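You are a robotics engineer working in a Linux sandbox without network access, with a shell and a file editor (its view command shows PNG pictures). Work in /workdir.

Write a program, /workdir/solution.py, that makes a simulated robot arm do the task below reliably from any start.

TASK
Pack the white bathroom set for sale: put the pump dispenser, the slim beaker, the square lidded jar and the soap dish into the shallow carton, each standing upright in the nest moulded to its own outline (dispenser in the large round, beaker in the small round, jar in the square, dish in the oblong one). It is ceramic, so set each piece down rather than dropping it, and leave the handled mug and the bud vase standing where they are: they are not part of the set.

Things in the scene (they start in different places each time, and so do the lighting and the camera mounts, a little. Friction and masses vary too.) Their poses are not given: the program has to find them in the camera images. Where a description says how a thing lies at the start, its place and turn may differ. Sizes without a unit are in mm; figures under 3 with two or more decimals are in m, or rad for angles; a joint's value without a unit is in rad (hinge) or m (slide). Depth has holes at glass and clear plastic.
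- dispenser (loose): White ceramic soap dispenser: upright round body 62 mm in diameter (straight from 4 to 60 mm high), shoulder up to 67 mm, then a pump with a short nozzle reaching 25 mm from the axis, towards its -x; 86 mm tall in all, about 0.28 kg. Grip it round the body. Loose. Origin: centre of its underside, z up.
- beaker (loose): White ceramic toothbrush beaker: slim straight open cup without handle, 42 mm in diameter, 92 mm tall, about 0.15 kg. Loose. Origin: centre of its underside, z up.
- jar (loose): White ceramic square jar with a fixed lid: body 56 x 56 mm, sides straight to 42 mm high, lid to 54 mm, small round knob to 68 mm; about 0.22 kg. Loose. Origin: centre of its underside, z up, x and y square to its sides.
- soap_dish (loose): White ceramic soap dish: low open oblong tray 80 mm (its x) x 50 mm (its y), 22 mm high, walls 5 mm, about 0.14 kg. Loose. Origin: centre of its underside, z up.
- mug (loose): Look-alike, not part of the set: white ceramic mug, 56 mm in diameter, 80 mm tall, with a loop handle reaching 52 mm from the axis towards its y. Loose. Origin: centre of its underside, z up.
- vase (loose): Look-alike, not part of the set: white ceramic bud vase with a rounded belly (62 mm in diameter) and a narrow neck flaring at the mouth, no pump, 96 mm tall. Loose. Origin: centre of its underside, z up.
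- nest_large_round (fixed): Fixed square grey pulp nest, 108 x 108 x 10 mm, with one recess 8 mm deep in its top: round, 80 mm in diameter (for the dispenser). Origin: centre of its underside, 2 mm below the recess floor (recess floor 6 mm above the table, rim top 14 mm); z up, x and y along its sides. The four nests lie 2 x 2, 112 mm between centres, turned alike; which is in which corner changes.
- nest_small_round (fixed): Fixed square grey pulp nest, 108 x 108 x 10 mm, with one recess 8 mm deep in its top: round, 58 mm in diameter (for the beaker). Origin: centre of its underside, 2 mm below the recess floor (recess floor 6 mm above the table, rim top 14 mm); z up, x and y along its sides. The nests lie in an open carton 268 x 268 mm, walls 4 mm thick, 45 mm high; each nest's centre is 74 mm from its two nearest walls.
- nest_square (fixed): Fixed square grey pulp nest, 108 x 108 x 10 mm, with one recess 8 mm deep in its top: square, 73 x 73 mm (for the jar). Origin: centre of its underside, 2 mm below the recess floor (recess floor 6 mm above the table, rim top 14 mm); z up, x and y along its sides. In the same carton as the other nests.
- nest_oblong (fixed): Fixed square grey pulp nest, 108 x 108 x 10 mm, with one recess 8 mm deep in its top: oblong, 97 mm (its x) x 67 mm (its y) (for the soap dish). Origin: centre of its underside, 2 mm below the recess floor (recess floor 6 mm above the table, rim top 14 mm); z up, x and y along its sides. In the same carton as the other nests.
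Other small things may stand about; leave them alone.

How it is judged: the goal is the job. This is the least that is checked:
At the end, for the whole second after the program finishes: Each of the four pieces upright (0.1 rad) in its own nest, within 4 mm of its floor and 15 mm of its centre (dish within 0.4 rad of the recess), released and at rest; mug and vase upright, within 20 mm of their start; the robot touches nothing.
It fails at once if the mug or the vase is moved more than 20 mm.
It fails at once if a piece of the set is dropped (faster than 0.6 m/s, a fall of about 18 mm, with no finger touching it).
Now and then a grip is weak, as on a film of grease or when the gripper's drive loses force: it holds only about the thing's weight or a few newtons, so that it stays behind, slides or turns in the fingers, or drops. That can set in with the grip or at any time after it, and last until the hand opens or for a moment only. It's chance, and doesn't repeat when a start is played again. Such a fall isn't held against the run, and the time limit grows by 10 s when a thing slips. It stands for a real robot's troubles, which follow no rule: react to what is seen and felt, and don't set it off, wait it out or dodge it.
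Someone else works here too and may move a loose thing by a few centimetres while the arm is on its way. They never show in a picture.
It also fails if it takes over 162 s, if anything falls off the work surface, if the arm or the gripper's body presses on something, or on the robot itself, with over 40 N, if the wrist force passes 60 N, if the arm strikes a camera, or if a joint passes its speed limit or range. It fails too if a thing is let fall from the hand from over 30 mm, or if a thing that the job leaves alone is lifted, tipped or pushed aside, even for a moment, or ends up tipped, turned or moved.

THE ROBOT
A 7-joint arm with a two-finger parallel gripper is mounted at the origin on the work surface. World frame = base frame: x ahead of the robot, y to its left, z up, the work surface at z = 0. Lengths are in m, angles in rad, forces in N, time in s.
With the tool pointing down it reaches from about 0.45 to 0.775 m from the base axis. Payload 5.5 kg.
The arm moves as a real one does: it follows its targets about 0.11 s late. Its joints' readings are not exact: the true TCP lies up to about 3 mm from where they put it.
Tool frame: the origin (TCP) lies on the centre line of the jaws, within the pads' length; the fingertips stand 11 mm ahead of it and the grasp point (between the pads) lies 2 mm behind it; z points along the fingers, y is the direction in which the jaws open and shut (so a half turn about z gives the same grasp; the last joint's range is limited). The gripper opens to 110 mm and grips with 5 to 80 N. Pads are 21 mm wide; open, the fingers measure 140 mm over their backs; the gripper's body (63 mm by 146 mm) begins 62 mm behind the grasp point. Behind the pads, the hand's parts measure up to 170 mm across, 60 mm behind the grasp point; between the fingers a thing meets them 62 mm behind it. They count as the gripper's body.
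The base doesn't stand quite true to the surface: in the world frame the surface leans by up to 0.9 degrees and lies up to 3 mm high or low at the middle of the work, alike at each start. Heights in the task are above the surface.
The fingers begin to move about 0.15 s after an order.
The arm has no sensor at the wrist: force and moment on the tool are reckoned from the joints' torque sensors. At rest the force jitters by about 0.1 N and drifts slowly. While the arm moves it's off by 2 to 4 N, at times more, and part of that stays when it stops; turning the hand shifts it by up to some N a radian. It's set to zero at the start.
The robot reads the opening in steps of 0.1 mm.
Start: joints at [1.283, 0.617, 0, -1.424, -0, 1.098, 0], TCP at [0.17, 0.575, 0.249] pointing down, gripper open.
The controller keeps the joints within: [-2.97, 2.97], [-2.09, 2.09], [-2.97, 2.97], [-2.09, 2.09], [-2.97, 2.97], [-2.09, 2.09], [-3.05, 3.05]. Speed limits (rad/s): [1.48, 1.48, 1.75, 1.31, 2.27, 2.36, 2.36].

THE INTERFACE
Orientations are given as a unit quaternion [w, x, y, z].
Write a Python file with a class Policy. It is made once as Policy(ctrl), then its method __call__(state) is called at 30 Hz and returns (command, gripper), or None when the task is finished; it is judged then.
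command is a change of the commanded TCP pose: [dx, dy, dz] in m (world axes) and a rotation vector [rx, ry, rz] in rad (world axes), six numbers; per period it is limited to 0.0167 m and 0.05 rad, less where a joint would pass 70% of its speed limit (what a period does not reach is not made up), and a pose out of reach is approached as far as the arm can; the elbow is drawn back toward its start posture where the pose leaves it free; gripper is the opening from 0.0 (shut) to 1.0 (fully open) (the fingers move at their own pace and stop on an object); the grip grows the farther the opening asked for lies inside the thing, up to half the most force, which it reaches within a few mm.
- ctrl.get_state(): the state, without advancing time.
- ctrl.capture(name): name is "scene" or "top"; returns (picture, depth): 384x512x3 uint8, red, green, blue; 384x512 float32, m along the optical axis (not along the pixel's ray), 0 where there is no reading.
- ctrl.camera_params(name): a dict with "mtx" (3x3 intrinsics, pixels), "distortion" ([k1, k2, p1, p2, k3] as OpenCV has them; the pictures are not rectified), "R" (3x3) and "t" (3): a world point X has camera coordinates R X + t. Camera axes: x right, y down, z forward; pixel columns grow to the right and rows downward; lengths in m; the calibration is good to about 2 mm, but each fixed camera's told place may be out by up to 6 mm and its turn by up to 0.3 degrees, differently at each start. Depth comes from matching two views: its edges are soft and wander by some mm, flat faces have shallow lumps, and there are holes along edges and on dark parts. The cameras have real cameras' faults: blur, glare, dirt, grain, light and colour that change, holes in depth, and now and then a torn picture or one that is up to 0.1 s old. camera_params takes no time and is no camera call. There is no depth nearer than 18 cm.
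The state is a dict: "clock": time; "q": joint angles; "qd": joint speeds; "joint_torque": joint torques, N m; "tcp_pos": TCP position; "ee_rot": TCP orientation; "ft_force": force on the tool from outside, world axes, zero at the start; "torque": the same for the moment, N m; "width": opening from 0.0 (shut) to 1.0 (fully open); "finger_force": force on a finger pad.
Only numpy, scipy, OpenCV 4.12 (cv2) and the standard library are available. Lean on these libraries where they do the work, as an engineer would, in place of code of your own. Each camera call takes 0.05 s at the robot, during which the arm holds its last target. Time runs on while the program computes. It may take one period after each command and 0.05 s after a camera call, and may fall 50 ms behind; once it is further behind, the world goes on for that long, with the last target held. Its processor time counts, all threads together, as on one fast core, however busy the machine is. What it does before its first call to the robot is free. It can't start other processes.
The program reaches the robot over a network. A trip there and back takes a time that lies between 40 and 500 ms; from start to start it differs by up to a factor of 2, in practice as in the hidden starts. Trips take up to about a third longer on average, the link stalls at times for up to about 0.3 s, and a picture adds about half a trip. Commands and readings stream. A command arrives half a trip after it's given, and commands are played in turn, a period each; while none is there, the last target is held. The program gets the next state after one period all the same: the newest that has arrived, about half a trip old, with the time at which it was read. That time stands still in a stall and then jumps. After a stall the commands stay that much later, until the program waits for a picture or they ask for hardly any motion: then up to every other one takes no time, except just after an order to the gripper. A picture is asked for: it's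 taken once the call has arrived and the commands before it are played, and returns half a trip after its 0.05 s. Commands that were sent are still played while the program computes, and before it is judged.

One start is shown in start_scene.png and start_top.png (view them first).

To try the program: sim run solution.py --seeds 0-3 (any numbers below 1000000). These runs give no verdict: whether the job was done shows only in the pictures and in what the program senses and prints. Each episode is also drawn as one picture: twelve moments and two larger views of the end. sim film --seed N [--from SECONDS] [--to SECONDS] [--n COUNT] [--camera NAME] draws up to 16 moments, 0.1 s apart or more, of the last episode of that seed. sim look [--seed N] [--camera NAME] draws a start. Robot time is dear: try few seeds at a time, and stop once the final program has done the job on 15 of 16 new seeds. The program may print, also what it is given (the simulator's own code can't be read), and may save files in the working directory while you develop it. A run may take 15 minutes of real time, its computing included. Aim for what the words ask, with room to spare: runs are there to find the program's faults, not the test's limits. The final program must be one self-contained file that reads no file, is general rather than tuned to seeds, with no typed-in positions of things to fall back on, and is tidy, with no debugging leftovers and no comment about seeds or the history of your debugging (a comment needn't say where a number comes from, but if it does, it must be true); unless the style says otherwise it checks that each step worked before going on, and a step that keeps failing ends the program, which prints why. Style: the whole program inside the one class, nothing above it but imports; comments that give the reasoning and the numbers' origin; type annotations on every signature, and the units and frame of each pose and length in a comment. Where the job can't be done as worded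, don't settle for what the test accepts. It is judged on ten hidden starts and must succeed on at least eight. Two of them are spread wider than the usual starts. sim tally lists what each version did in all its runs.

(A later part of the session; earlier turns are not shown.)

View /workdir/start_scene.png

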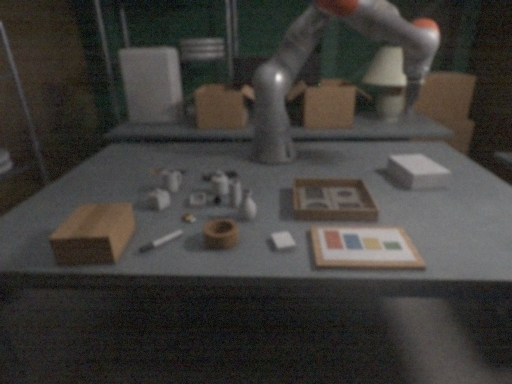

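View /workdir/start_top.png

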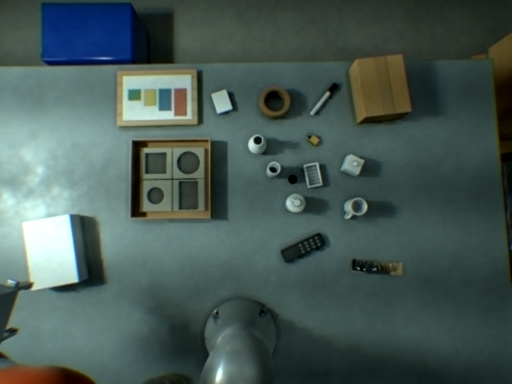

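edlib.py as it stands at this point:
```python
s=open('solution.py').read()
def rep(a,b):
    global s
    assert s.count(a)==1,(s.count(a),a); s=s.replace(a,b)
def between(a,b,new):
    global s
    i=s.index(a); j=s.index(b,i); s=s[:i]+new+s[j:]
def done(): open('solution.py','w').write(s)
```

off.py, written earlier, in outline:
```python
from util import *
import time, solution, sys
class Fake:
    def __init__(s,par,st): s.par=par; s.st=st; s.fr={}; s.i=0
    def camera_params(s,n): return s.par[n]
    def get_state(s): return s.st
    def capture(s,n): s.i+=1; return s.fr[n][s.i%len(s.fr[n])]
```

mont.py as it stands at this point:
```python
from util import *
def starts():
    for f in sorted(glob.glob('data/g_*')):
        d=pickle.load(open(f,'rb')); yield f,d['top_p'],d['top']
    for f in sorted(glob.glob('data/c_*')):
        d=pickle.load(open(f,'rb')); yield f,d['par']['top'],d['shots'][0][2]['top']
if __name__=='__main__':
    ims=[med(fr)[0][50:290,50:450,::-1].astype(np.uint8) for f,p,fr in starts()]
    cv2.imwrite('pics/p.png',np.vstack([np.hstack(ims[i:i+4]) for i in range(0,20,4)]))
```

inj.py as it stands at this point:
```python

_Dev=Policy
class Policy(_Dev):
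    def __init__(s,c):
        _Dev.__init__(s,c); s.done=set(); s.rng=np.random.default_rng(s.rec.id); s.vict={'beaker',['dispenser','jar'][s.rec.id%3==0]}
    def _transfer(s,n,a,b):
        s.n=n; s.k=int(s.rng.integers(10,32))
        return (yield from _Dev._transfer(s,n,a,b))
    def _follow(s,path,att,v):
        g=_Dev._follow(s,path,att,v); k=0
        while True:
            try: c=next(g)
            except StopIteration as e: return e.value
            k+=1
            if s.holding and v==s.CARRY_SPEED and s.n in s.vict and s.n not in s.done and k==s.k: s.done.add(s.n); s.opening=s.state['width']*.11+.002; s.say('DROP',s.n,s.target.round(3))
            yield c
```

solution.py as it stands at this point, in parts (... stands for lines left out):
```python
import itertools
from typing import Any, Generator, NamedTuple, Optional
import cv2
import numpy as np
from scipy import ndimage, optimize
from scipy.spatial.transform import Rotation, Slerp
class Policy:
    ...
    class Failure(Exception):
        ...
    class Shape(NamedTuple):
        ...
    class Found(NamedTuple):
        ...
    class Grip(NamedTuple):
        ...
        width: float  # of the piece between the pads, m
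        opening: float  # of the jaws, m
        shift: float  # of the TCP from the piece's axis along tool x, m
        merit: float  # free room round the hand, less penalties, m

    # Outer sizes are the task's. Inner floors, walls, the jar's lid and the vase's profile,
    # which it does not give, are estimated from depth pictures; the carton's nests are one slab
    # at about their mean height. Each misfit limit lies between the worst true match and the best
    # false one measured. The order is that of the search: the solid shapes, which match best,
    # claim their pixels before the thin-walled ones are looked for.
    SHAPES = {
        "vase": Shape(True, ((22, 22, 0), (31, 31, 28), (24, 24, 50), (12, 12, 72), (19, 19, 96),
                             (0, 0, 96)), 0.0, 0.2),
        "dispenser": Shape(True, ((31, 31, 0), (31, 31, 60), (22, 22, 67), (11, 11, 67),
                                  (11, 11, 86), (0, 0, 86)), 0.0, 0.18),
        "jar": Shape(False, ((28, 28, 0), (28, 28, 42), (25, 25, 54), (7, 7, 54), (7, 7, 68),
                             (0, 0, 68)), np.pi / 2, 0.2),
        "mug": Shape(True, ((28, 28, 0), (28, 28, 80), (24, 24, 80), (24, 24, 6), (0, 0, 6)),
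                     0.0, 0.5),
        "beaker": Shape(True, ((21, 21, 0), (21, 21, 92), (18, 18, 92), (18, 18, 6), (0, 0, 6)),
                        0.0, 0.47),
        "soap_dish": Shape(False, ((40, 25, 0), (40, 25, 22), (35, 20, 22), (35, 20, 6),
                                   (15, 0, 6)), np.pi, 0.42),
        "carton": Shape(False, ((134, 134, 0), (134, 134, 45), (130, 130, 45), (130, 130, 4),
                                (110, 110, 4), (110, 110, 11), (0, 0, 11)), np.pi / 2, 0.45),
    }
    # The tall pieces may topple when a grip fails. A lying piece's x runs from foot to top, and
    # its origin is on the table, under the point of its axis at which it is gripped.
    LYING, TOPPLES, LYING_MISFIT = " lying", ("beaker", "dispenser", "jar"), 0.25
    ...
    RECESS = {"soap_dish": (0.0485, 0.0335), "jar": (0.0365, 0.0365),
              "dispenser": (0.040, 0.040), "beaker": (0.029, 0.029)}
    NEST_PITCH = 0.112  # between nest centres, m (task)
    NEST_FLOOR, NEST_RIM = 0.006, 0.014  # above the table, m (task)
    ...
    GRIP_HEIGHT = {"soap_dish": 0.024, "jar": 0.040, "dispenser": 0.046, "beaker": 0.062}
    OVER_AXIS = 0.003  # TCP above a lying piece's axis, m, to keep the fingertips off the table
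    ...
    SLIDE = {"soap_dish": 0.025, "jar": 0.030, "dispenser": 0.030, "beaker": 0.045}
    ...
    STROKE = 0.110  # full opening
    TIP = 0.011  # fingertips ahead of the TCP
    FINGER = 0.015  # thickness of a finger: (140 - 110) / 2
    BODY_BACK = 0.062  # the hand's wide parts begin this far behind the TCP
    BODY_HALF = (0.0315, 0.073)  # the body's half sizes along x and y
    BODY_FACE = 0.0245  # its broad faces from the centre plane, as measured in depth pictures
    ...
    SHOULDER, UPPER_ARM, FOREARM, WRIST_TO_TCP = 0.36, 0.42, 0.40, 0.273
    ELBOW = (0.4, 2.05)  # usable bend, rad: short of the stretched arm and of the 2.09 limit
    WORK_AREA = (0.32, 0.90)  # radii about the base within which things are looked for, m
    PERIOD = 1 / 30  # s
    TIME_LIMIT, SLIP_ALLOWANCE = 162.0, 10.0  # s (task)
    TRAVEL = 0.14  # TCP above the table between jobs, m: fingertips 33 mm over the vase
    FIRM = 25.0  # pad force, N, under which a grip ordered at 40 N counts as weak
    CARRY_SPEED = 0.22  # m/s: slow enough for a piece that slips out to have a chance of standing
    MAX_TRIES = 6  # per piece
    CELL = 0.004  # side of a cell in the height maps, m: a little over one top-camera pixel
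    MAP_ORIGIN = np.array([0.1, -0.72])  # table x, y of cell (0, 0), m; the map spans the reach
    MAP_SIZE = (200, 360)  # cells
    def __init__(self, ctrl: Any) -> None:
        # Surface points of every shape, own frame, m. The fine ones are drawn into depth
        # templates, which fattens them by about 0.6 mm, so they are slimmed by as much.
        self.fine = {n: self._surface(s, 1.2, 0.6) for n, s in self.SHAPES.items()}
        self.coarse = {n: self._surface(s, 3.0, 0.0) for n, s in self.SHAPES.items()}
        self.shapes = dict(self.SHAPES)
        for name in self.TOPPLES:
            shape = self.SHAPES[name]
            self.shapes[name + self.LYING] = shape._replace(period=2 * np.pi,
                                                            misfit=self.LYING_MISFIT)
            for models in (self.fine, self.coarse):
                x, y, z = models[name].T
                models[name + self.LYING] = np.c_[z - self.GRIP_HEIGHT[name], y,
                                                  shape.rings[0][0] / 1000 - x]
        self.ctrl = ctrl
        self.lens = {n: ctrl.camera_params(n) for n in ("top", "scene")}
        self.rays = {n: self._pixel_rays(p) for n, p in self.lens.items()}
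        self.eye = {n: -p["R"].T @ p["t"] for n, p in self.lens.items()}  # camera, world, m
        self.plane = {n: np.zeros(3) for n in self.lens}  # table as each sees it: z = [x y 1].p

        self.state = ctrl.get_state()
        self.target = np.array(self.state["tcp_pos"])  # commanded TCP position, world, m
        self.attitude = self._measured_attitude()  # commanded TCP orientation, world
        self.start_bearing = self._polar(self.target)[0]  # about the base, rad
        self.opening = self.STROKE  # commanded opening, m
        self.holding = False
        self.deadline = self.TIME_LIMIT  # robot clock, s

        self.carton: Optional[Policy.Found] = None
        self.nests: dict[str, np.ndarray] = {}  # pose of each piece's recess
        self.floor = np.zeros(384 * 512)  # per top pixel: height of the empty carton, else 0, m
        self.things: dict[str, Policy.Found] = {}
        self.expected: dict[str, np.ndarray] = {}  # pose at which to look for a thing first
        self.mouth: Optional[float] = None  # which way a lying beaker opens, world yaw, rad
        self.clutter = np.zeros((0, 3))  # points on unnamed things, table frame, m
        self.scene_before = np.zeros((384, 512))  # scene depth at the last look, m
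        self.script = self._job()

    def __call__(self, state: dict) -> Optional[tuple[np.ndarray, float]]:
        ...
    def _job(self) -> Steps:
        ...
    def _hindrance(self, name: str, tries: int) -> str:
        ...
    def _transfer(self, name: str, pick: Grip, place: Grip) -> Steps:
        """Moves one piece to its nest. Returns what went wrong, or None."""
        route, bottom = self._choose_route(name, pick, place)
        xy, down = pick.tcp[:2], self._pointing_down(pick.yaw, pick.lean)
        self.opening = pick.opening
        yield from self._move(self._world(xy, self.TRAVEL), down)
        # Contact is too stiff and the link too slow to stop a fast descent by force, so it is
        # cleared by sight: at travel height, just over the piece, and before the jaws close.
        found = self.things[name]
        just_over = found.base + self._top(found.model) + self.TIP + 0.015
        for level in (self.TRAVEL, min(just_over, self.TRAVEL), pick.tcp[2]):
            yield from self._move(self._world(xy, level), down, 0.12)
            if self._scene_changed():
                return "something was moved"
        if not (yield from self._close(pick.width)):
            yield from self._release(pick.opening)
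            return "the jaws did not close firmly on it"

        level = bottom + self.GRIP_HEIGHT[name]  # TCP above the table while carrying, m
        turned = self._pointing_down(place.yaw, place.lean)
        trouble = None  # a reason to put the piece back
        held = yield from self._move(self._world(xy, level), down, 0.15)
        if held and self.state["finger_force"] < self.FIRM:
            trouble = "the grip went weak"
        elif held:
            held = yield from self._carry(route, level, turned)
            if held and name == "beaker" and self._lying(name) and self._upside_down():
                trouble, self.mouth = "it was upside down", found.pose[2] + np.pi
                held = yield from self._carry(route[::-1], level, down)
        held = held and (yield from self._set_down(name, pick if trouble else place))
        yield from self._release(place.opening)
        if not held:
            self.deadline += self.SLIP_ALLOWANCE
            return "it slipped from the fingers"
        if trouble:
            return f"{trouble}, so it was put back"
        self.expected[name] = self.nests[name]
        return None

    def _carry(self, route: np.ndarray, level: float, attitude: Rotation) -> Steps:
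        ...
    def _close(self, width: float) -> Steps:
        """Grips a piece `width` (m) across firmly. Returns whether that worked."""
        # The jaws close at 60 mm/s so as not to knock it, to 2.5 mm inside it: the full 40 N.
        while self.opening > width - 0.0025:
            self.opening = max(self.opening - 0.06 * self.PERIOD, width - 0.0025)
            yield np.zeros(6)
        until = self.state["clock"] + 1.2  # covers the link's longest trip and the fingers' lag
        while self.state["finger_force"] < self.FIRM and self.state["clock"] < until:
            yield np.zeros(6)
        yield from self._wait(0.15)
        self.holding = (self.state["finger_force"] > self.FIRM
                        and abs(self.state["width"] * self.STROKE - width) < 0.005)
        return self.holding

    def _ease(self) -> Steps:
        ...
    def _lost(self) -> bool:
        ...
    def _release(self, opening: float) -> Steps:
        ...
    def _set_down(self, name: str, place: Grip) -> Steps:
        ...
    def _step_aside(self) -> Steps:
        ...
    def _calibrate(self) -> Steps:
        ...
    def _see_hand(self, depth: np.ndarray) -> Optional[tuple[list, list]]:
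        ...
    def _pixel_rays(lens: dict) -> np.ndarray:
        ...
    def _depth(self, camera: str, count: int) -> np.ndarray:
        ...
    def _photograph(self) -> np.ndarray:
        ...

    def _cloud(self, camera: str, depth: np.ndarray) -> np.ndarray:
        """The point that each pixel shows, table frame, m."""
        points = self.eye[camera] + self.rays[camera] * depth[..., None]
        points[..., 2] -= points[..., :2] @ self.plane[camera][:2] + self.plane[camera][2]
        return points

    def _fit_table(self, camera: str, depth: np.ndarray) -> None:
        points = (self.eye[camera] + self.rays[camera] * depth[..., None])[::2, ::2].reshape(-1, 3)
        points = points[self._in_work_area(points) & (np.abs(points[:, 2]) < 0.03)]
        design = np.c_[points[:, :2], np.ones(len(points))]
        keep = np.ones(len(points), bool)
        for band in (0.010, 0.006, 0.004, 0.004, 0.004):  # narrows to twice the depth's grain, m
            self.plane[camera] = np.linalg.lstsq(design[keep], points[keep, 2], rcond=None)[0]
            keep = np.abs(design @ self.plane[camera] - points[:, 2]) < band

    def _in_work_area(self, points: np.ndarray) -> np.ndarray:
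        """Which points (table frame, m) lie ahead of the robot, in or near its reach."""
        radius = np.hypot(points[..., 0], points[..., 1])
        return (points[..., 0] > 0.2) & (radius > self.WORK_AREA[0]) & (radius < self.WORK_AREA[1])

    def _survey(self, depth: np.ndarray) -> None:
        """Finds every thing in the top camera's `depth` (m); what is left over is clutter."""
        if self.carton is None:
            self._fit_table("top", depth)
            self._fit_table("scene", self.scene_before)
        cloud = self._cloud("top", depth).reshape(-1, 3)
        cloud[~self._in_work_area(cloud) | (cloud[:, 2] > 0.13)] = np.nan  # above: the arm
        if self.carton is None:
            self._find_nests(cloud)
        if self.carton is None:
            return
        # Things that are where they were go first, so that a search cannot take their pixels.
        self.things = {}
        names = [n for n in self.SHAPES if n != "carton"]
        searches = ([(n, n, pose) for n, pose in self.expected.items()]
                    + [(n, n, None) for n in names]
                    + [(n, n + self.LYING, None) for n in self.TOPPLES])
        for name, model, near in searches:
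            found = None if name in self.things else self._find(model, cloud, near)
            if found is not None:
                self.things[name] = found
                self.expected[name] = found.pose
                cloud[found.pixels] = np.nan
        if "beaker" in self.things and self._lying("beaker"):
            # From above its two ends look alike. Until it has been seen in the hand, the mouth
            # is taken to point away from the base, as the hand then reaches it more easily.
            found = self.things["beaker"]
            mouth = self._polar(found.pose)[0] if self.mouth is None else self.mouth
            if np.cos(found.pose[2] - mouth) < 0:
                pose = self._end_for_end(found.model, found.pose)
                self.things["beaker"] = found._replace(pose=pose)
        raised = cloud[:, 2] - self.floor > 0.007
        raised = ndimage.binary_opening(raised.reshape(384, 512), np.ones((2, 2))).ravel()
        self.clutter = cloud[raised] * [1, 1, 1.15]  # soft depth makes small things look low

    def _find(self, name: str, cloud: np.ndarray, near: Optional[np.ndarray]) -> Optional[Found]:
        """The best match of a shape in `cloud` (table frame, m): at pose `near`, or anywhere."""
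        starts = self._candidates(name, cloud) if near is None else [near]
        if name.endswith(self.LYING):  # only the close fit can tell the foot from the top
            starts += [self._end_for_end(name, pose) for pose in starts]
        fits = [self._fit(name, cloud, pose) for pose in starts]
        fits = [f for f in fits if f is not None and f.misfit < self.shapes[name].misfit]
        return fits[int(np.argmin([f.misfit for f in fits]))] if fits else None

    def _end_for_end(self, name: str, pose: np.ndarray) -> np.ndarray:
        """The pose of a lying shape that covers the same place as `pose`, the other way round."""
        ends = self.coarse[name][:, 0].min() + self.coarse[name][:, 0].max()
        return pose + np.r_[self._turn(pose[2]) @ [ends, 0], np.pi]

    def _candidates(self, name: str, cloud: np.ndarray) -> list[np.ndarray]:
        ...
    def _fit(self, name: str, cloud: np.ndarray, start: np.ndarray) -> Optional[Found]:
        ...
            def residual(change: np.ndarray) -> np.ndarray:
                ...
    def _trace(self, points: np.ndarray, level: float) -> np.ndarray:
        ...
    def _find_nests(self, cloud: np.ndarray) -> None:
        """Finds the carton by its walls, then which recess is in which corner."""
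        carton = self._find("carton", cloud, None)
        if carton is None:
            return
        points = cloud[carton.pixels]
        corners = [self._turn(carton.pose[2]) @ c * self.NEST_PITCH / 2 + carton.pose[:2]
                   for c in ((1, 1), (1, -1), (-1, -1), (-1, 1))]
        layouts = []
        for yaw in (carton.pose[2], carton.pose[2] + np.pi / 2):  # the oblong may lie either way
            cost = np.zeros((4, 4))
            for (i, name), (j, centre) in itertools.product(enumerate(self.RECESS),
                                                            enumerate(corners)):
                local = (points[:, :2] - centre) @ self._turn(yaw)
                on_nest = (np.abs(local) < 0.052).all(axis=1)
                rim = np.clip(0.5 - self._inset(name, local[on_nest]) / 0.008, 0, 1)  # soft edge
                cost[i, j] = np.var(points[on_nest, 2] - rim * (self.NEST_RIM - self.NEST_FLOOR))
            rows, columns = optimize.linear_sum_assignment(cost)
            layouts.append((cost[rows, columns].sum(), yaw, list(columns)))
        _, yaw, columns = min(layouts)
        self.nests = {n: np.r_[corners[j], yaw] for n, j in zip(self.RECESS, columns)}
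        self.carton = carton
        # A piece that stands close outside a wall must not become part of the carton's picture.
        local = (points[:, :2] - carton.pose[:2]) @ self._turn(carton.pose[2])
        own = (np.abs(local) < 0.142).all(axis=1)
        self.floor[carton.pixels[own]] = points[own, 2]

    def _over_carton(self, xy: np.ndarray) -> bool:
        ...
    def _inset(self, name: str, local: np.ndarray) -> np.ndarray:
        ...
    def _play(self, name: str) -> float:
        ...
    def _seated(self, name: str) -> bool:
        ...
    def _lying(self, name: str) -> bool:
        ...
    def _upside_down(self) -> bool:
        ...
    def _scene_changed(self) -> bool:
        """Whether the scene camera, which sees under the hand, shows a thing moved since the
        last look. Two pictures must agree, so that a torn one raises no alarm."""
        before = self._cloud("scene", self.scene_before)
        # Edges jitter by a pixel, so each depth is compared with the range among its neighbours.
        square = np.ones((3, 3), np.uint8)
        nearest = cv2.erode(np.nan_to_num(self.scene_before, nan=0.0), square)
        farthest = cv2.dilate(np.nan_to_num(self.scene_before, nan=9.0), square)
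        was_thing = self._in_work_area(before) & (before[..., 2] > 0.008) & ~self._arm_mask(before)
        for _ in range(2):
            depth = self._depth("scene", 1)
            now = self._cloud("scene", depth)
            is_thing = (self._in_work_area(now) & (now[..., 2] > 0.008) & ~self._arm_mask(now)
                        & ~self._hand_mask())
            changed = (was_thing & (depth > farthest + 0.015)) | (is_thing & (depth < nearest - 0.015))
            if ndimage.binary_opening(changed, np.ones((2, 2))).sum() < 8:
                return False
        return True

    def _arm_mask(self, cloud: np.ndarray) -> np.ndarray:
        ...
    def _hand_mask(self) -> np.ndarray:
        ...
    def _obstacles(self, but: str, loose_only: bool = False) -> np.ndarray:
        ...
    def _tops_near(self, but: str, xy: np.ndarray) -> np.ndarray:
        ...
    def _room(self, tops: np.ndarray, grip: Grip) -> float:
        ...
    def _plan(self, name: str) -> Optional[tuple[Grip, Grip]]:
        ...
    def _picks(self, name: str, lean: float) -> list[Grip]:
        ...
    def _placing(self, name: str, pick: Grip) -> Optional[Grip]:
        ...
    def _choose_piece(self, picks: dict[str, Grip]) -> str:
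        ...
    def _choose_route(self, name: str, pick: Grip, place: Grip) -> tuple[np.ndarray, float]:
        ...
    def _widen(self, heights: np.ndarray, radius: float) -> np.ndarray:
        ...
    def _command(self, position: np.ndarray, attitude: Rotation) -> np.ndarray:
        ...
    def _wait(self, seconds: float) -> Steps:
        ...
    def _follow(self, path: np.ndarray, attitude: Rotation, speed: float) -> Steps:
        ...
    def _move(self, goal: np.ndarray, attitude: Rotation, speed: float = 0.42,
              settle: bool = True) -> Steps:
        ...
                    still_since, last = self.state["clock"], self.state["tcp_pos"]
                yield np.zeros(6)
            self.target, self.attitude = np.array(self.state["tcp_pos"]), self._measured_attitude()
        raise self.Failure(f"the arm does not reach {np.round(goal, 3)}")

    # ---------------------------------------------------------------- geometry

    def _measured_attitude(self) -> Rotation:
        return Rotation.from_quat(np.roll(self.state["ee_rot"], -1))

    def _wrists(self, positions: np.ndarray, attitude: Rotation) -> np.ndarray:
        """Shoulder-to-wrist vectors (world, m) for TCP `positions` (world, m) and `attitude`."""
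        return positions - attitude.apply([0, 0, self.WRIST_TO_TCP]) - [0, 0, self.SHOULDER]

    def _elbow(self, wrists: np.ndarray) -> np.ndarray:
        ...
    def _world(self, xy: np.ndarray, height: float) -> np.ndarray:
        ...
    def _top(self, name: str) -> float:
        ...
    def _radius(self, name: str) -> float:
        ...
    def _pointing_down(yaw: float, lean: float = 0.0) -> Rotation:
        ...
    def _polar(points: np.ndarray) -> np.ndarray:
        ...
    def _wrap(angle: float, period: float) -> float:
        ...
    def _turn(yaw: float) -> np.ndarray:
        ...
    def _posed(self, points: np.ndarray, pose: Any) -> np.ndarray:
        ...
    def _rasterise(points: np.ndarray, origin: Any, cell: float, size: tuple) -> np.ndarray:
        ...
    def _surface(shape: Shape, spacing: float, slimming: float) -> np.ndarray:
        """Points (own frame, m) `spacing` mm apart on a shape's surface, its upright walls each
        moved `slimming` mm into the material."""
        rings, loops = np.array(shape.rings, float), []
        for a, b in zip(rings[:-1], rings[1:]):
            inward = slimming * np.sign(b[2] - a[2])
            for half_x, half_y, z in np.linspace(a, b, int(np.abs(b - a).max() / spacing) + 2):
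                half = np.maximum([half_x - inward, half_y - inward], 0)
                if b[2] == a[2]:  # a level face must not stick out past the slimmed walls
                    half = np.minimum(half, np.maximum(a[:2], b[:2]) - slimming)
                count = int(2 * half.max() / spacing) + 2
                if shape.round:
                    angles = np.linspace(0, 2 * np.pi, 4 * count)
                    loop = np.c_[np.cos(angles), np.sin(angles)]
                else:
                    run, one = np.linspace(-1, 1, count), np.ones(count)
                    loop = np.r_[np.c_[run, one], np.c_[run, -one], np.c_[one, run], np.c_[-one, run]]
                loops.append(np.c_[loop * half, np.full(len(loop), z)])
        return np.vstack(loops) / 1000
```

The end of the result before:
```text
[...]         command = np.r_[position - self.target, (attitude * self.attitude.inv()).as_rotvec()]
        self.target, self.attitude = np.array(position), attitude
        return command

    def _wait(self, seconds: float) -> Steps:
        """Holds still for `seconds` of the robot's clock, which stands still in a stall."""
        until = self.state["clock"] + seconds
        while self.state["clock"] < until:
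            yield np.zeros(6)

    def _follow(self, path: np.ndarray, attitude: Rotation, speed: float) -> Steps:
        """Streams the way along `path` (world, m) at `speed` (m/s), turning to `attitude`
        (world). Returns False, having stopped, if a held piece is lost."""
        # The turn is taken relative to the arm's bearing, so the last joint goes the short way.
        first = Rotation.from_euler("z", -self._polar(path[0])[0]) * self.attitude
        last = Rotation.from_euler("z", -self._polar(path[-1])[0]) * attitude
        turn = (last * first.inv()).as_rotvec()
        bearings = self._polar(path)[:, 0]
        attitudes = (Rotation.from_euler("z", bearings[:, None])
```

```bash
cd /workdir; python3 - <<'E'
from edlib import *
between('''        # Things that are where they were go first''','''        if "beaker" in self.things and''','''        # Things that are where they were go first, so that a search cannot take their pixels.
        # All stand at the start; later on, a piece that has left its place may be lying.
        searches = [(n, [model], pose) for n, (model, pose) in self.expected.items()]
        searches += [(n, [n, n + self.LYING] if self.things and n in self.TOPPLES else [n], None)
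                     for n in self.SHAPES if n != "carton"]
        self.things = {}
        for name, models, near in searches:
            found = None if name in self.things else self._find(models, cloud, near)
            if found is not None:
                self.things[name] = found
                self.expected[name] = found.model, found.pose
                cloud[found.pixels] = np.nan
''')
between('''    def _find(self''','''        return fits[int(''','''    def _find(self, models: list[str], cloud: np.ndarray,
              near: Optional[np.ndarray]) -> Optional[Found]:
        """The best match of any of the shapes `models` in `cloud` (table frame, m): at pose
        `near`, or anywhere."""
        fits = []
        for model in models:
            starts = self._candidates(model, cloud) if near is None else [near]
            if model.endswith(self.LYING):  # only the close fit can tell the foot from the top
                starts += [self._end_for_end(model, pose) for pose in starts]
            fits += [self._fit(model, cloud, pose) for pose in starts]
        fits = [f for f in fits if f is not None and f.misfit < self.shapes[f.model].misfit]
''')
rep('self._find("carton", cloud, None)','self._find(["carton"], cloud, None)')
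rep('''dict[str, np.ndarray] = {}  # pose at which to look for a thing first''','''dict[str, tuple[str, np.ndarray]] = {}  # shape and pose to try first''')
rep("        self.expected[name] = self.nests[name]\n","        self.expected[name] = name, self.nests[name]\n")
rep('''            self.deadline += self.SLIP_ALLOWANCE
''','''            self.deadline += self.SLIP_ALLOWANCE
            del self.expected[name]
''')
rep("np.pi, 0.42)","np.pi, 0.45)")
rep('''Each misfit limit lies between the worst true match and the best
    # false one measured. The order is that of the search: the solid shapes, which match best,
    # claim their pixels before the thin-walled ones are looked for.''','''The ceramics' misfit limits lie between the worst true match and
    # the best false one measured. The order is that of the search: the solid shapes, which match
    # best, claim their pixels before the thin-walled ones are looked for.''')
rep("        yield from self._wait(0.15)\n","        yield from self._wait(0.15)  # the piece centres itself before its width is read\n")
rep('''            changed = (was_thing & (depth > farthest + 0.015)) | (is_thing & (depth < nearest - 0.015))
            if ndimage.binary_opening(changed, np.ones((2, 2))).sum() < 8:''','''            gone = was_thing & (depth > farthest + 0.015)
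            come = is_thing & (depth < nearest - 0.015)
            if ndimage.binary_opening(gone | come, np.ones((2, 2))).sum() < 8:''')
rep('''                    loop = np.r_[np.c_[run, one], np.c_[run, -one], np.c_[one, run], np.c_[-one, run]]''','''                    sides = np.r_[np.c_[run, one], np.c_[one, run]]
                    loop = np.r_[sides, -sides]''')
rep('''depth: np.ndarray) -> None:
        points = (self.eye''','''depth: np.ndarray) -> None:
        """Fits the work surface's plane (world, m) to a camera's `depth` (m)."""
        points = (self.eye''')
rep('''    def _measured_attitude(self) -> Rotation:
''','''    def _measured_attitude(self) -> Rotation:
        """The TCP's orientation (world) in the latest state."""
''')
done()
E
cat > conf2.py <<'E'
from off import *
res={}; tiles=[]
for f,c,shots in starts():
    P=solution.Policy(c); D=P._photograph(); P._survey(D); tiles.append(turbo(P._obstacles('x')[::-1,::-1][20:140,150:330].astype(float),0,.05))
    for n in P.TOPPLES:
        cloud=P._cloud('top',D).reshape(-1,3); cloud[~P._in_work_area(cloud)|(cloud[:,2]>.13)]=np.nan
        for m,t in P.things.items():
            if m!=n: cloud[t.pixels]=np.nan
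        m=n+P.LYING; st=P._candidates(m,cloud); st+=[P._end_for_end(m,p) for p in st]; r=[P._fit(m,cloud,p) for p in st]
        res.setdefault(n,[]).append((P.things[n].misfit,min([x.misfit for x in r if x]+[9])))
for k,v in res.items(): v=np.array(v); print(k); print(v.T.round(2), (v[:,1]-v[:,0]).min())
cv2.imwrite('pics/p.png',cv2.resize(np.vstack([np.hstack(tiles[i:i+5]) for i in range(0,20,5)]),None,fx=2,fy=2,interpolation=0))
E
OMP_NUM_THREADS=1 python3 conf2.py;  awk 'length>100{print FILENAME":"FNR": "length}' solution.py
```

View /workdir/pics/p.png

```text
beaker
[[0.12 0.15 0.18 0.18 0.13 0.27 0.18 0.14 0.16 0.21 0.21 0.1  0.18 0.15 0.11 0.16 0.16 0.17 0.14 0.12]
 [0.47 0.47 0.48 0.5  0.5  0.49 0.47 0.49 0.65 0.49 0.49 0.49 0.5  0.45 0.51 0.65 0.5  0.49 0.48 0.48]] 0.22400237473540613
dispenser
[[0.09 0.09 0.1  0.09 0.09 0.09 0.09 0.1  0.11 0.09 0.09 0.12 0.09 0.08 0.08 0.1  0.08 0.1  0.08 0.09]
 [0.3  0.35 0.38 0.29 0.37 0.33 0.38 0.34 0.39 0.37 0.28 0.36 0.32 0.31 0.31 0.3  0.32 0.28 0.32 0.35]] 0.17693667034803207
jar
[[0.1  0.1  0.09 0.09 0.09 0.1  0.11 0.09 0.09 0.09 0.08 0.11 0.08 0.09 0.09 0.11 0.09 0.09 0.09 0.1 ]
 [0.15 0.15 0.13 0.16 0.16 0.13 0.16 0.12 0.14 0.13 0.12 0.15 0.13 0.14 0.14 0.16 0.12 0.14 0.13 0.17]] 0.023691907757980857
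```

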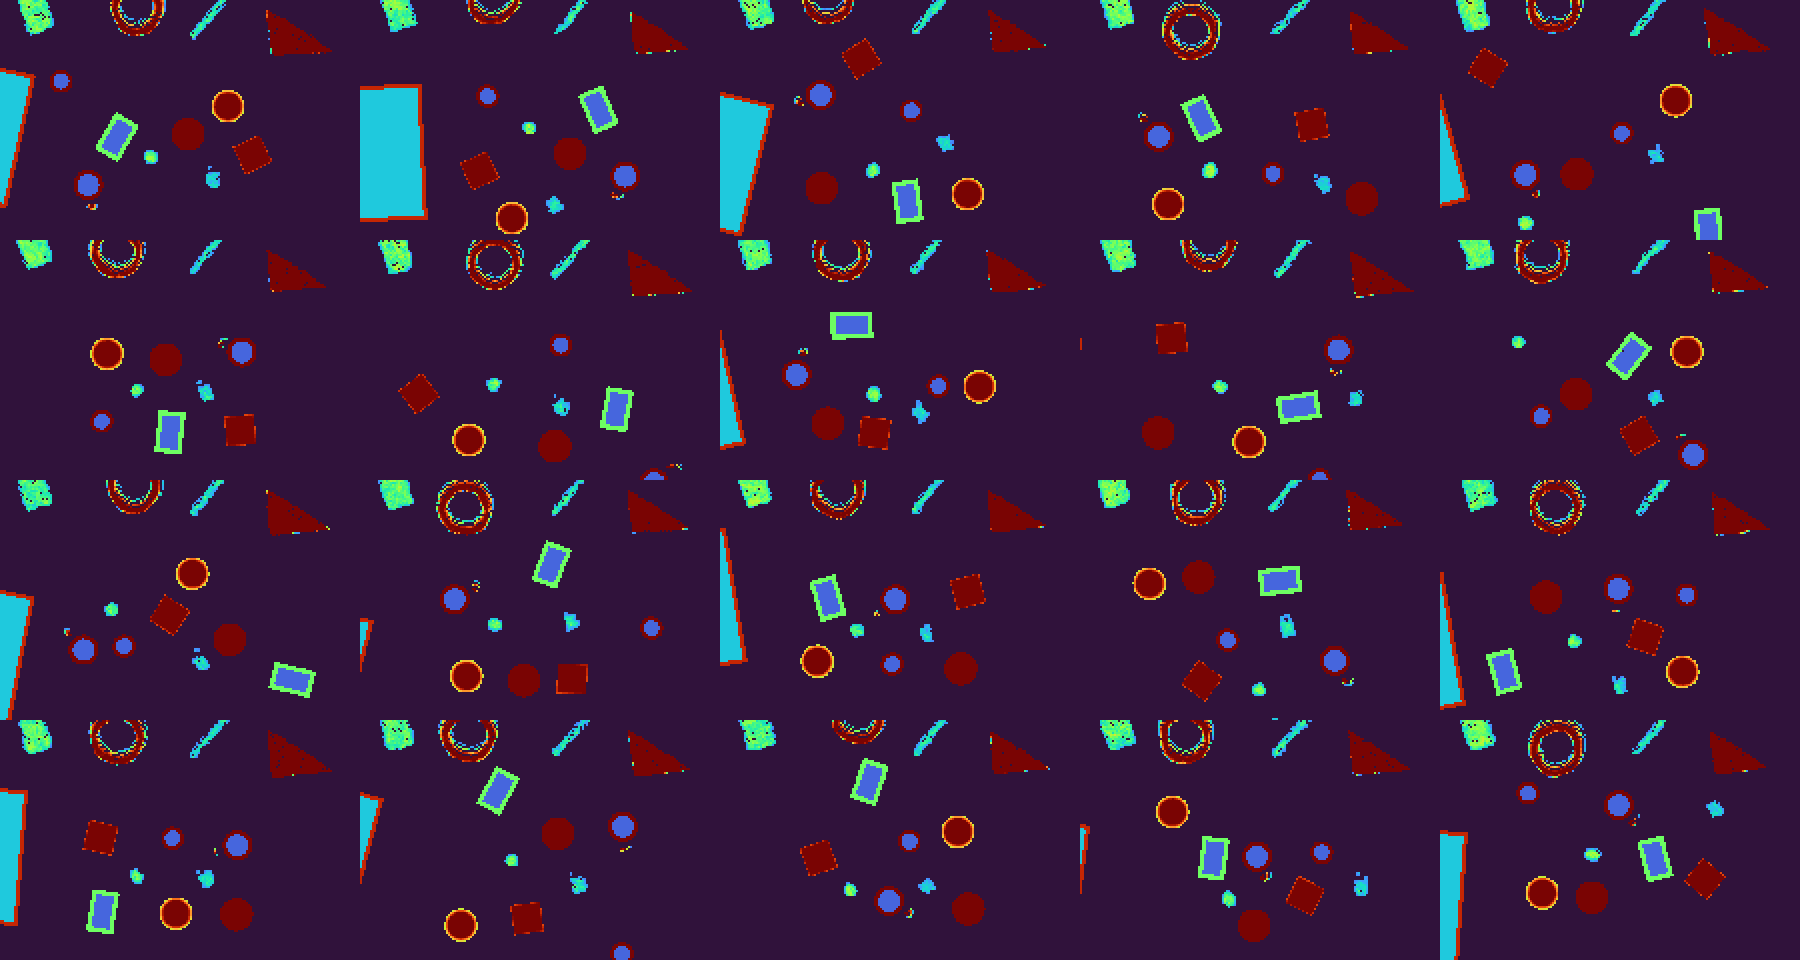

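```bash
cd /workdir; python3 - <<'E'
from edlib import *
rep('''  # soft depth makes small things look low
''','''  # soft depth makes small things look low
        if "mug" in self.things:
            self.clutter = np.r_[self.clutter, self._handle(cloud)]

    def _handle(self, cloud: np.ndarray) -> np.ndarray:
        """Top points (table frame, m) of the mug's handle. It is too thin to show in full, so
        the specks it leaves in `cloud` (table frame, m) only tell on which side it is."""
        centre = self.things["mug"].pose[:2]
        specks = cloud[(np.linalg.norm(cloud[:, :2] - centre, axis=1) < 0.056)
                       & (cloud[:, 2] - self.floor > 0.02)]
        side = self._polar(specks[:, 2] @ (specks[:, :2] - centre))[0]
        # It reaches 52 mm from the axis (task) and is no higher than the mug.
        bar = itertools.product(np.linspace(0.028, 0.052, 9), np.linspace(-0.008, 0.008, 5),
                                [self._top("mug")])
        return self._posed(np.array(list(bar)), [*centre, side])
''')
done()
E
OMP_NUM_THREADS=1 python3 conf2.py >/dev/null; python3 - <<'E'
import re
s=open('/workdir/inj.py').read()
s=s.replace("s.vict={'beaker',['dispenser','jar'][s.rec.id%3==0]}","s.vict={'jar','soap_dish'}")
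open('/workdir/inj.py','w').write(s)
E
cat solution.py devtail.py inj.py > devi.py; sim run devi.py --seeds 12-14 | grep -v -e printed -e ' grip w'
```

View /workdir/pics/p.png

```text
seed 12: ran (121.49 s, 1.57 s of it while the program computed)
  peaks (forces smoothed over 0.04 s; joint_speed as a share of its limit): {'wrist_N': 30.12, 'joint_speed': 0.7}
    log 492464
       5.9 calib [-2.2  5.7 -0.8]
       5.9 look 
       5.9 go beaker merit 16.2/15.0 lean 0.00 open 66 shift 0 [ 0.488 -0.136  0.062]
      21.1  set beaker dz -1.6 dF 5.1 Ff 18.7 took 4.4 True
      23.4 look  [beaker off [0.9 1.7] yaw 0.00 play 6.1 base 9.1 mis 0.12]
      23.4 go jar merit 16.4/14.7 lean 0.00 open 80 shift 0 [ 0.549 -0.227  0.04 ]
      33.0 DROP jar [ 0.581 -0.13   0.163]
      33.4   LOST at [ 0.583 -0.122  0.163]
    jar: it slipped from the fingers; looking again
      35.8 look  LYING jar [0.646 0.005 2.243] base -0.0 mis 0.10
      35.8 go jar merit 10.1/14.5 lean -0.79 open 80 shift 0 [0.646 0.005 0.031]
      52.3  set jar dz 0.2 dF 5.2 Ff 14.8 took 4.0 True
      54.9 look  [jar off [ 3.9 -0.2] yaw -0.04 play 3.5 base 6.2 mis 0.08]
      54.9 go dispenser merit 16.5/14.9 lean 0.00 open 86 shift 0 [ 0.501 -0.348  0.046]
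      71.0  set dispenser dz -1.4 dF 3.7 Ff 15.4 took 4.3 True
      73.5 look  [dispenser off [0.9 0.5] yaw 0.00 play 7.9 base 4.2 mis 0.08]
      73.5 go soap_dish merit 16.0/14.8 lean 0.00 open 74 shift 0 [ 0.421 -0.472  0.024]
      83.7 DROP soap_dish [ 0.428 -0.385  0.143]
      84.0   LOST at [ 0.428 -0.379  0.143]
    soap_dish: it slipped from the fingers; looking again
      86.9 look  MOVED soap_dish [ 13.5 136.7] mis 0.25
      86.9 go soap_dish merit 16.2/14.9 lean 0.00 open 74 shift 0 [ 0.435 -0.335  0.024]
    soap_dish: the jaws did not close firmly on it; looking again
      98.3 look 
      98.3 go soap_dish merit 16.2/14.9 lean 0.00 open 74 shift 0 [ 0.437 -0.335  0.024]
     116.0  set soap_dish dz -2.8 dF 6.7 Ff 18.5 took 4.8 True
     118.7 look  [soap_dish off [4.1 1.2] yaw 0.01 play 4.5 base 6.2 mis 0.29]
    all seen seated at 118.7 s; mm to the recess: soap_dish 4.5, jar 3.6, dispenser 7.3, beaker 6.0
seed 13: ran (115.2 s, 2.02 s of it while the program computed)
  peaks (forces smoothed over 0.04 s; joint_speed as a share of its limit): {'wrist_N': 28.07, 'joint_speed': 0.63}; upsets: ['dispenser was moved 32 mm at 5.8 s']
    log 353743
       6.0 calib [3.  5.3 5.4]
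       6.0 look 
       6.0 go beaker merit 16.5/15.0 lean 0.00 open 66 shift 0 [ 0.453 -0.091  0.062]
       9.9 CHANGED at z 0.137
    beaker: something was moved; looking again
      12.4 look  MOVED dispenser [-17.5 -26. ] mis 0.10
      12.4 go beaker merit 16.5/15.0 lean 0.00 open 66 shift 0 [ 0.453 -0.091  0.062]
      28.8  set beaker dz -2.4 dF 4.6 Ff 14.9 took 5.2 True
      31.0 look  [beaker off [-2.  -2.2] yaw 0.00 play 5.1 base 3.3 mis 0.14]
      31.0 go dispenser merit 16.5/14.9 lean 0.00 open 86 shift 0 [ 0.558 -0.244  0.046]
      48.0  set dispenser dz -1.8 dF 3.8 Ff 16.2 took 5.4 True
      50.5 look  [dispenser off [1.3 1. ] yaw 0.00 play 7.3 base 6.1 mis 0.08]
      50.5 go soap_dish merit 16.3/14.1 lean 0.00 open 74 shift 0 [ 0.43  -0.227  0.024]
      59.8 DROP soap_dish [ 0.435 -0.133  0.091]
      60.1   LOST at [ 0.437 -0.126  0.091]
    soap_dish: it slipped from the fingers; looking again
      62.9 look  MOVED soap_dish [ 24.4 124.7] mis 0.26
      62.9 go soap_dish merit 16.5/14.5 lean 0.00 open 74 shift 0 [ 0.454 -0.102  0.024]
      77.5  set soap_dish dz -1.8 dF 11.8 Ff 14.3 took 4.0 True
      80.0 look  [soap_dish off [-2.   1.6] yaw -0.01 play 6.2 base 5.6 mis 0.27]
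      80.0 go jar merit 16.1/14.9 lean 0.00 open 80 shift 0 [ 0.433 -0.369  0.04 ]
      89.5 DROP jar [ 0.422 -0.289  0.11 ]
      89.9   LOST at [ 0.421 -0.277  0.11 ]
    jar: it slipped from the fingers; looking again
      93.1 look  MOVED jar [-57.5 150.5] mis 0.08
      93.1 go jar merit 16.0/14.9 lean 0.00 open 80 shift 0 [ 0.376 -0.218  0.04 ]
     109.8  set jar dz -2.4 dF 6.4 Ff 13.0 took 4.3 True
     112.1 look  [jar off [ 2.  -2.3] yaw -0.04 play 5.1 base 6.6 mis 0.07]
    all seen seated at 112.1 s; mm to the recess: soap_dish 6.5, jar 5.1, dispenser 7.3, beaker 5.4
seed 14: ran (101.83 s, 1.57 s of it while the program computed)
  peaks (forces smoothed over 0.04 s; joint_speed as a share of its limit): {'wrist_N': 33.2, 'joint_speed': 0.65}
    log 396014
       5.7 calib [ 0.8  7.5 -4.6]
       5.7 look 
       5.7 go dispenser merit 16.1/15.0 lean 0.00 open 86 shift 0 [ 0.45  -0.105  0.046]
      20.0  set dispenser dz -0.9 dF 7.1 Ff 18.3 took 4.5 True
      22.4 look  [dispenser off [-0.2  3.5] yaw 0.00 play 5.5 base 7.1 mis 0.08]
      22.4 go soap_dish merit 15.8/13.8 lean 0.00 open 74 shift 0 [ 0.646 -0.153  0.024]
      31.6 DROP soap_dish [ 0.67  -0.112  0.092]
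      31.9   LOST at [ 0.671 -0.101  0.092]
    soap_dish: it slipped from the fingers; looking again
      34.8 look  MOVED soap_dish [15.  60.6] mis 0.33
      34.8 go soap_dish merit 16.1/14.3 lean 0.00 open 74 shift 0 [ 0.661 -0.093  0.024]
      48.9  set soap_dish dz -1.1 dF 7.8 Ff 15.8 took 4.0 True
      51.5 look  [soap_dish off [-1.8  0.9] yaw -0.04 play 5.6 base 5.8 mis 0.25]
      51.5 go jar merit 16.4/14.6 lean 0.00 open 80 shift 0 [ 0.432 -0.198  0.04 ]
      61.0 DROP jar [ 0.459 -0.034  0.148]
      61.3   LOST at [ 0.46  -0.028  0.148]
    jar: it slipped from the fingers; looking again
      63.4 look  MOVED jar [ 62.4 182. ] mis 0.07
      63.4 go jar merit 11.3/14.9 lean 0.00 open 80 shift 0 [ 0.495 -0.016  0.04 ]
      77.2  set jar dz -0.6 dF 3.6 Ff 19.0 took 4.1 True
      79.5 look  [jar off [-2.3 -0.1] yaw -0.03 play 5.5 base 7.6 mis 0.08]
      79.5 go beaker merit 16.4/15.0 lean 0.00 open 66 shift 0 [ 0.524 -0.327  0.062]
      97.0  set beaker dz -0.3 dF 4.1 Ff 15.9 took 4.8 True
      99.0 look  [beaker off [-5.1  0.2] yaw 0.00 play 2.9 base 6.2 mis 0.11]
    all seen seated at 99.0 s; mm to the recess: soap_dish 5.7, jar 5.2, dispenser 5.0, beaker 2.9
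seed 12 drawn, picture: /workdir/pics/film_61_12.png
seed 13 drawn, picture: /workdir/pics/film_61_13.png
seed 14 drawn, picture: /workdir/pics/film_61_14.png
3 run
```

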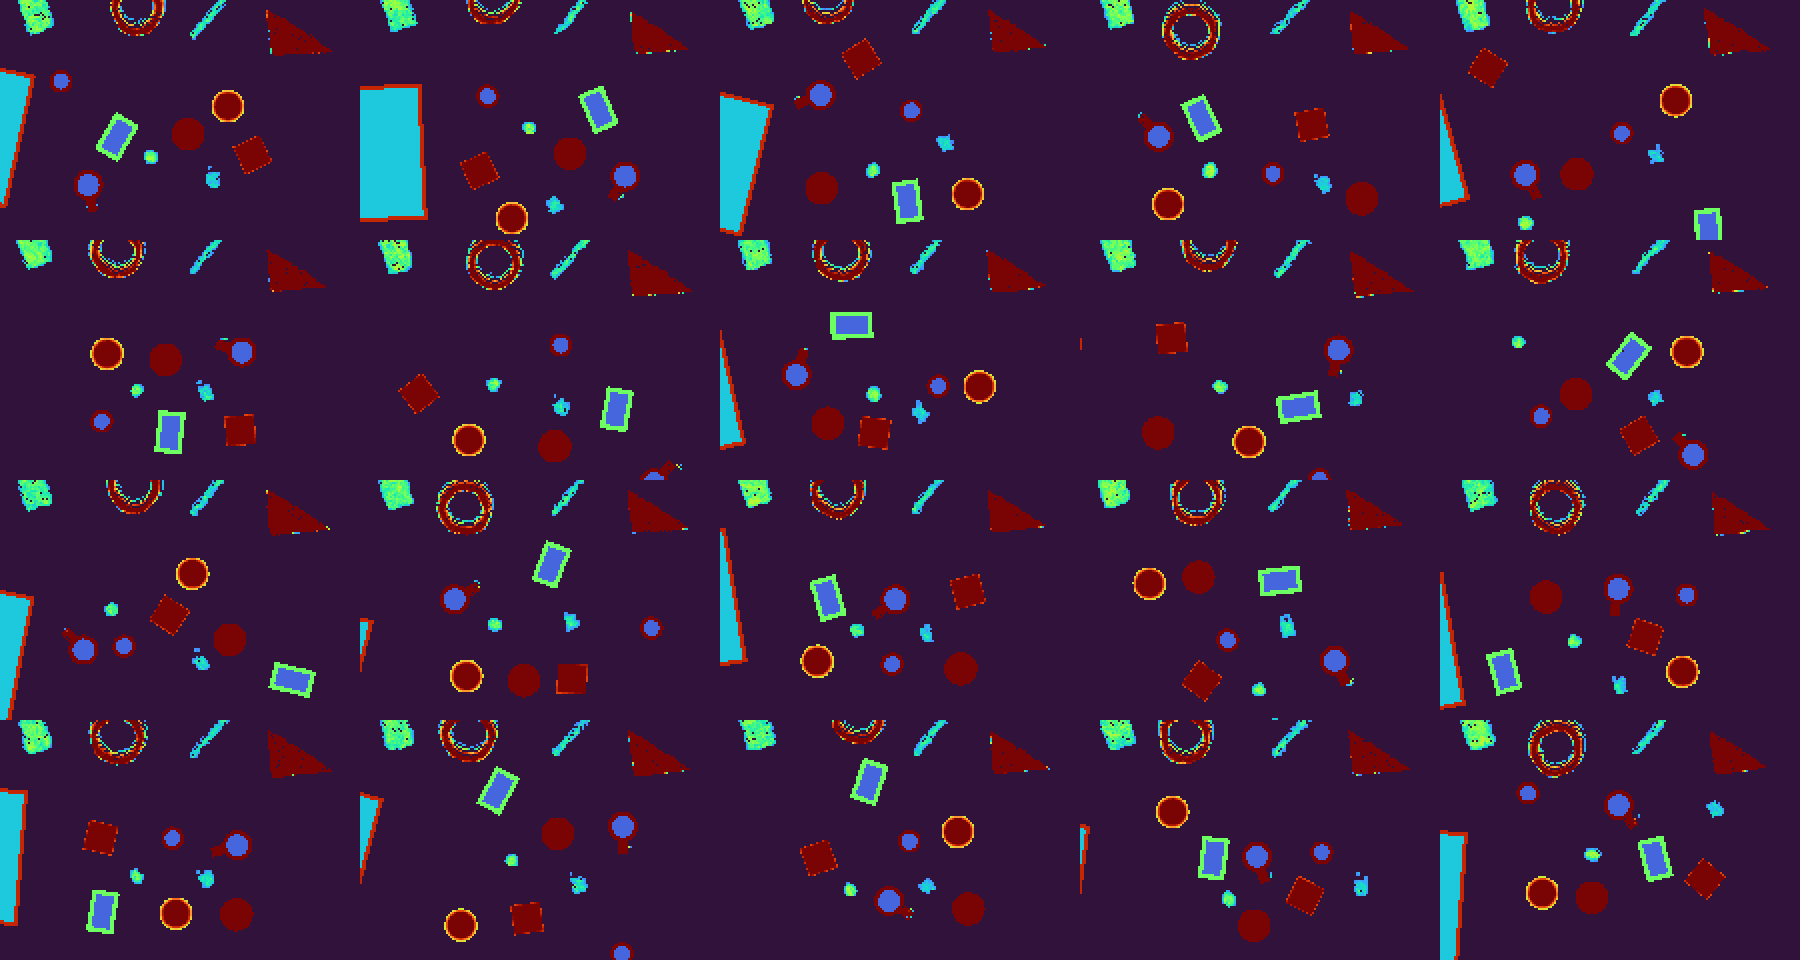

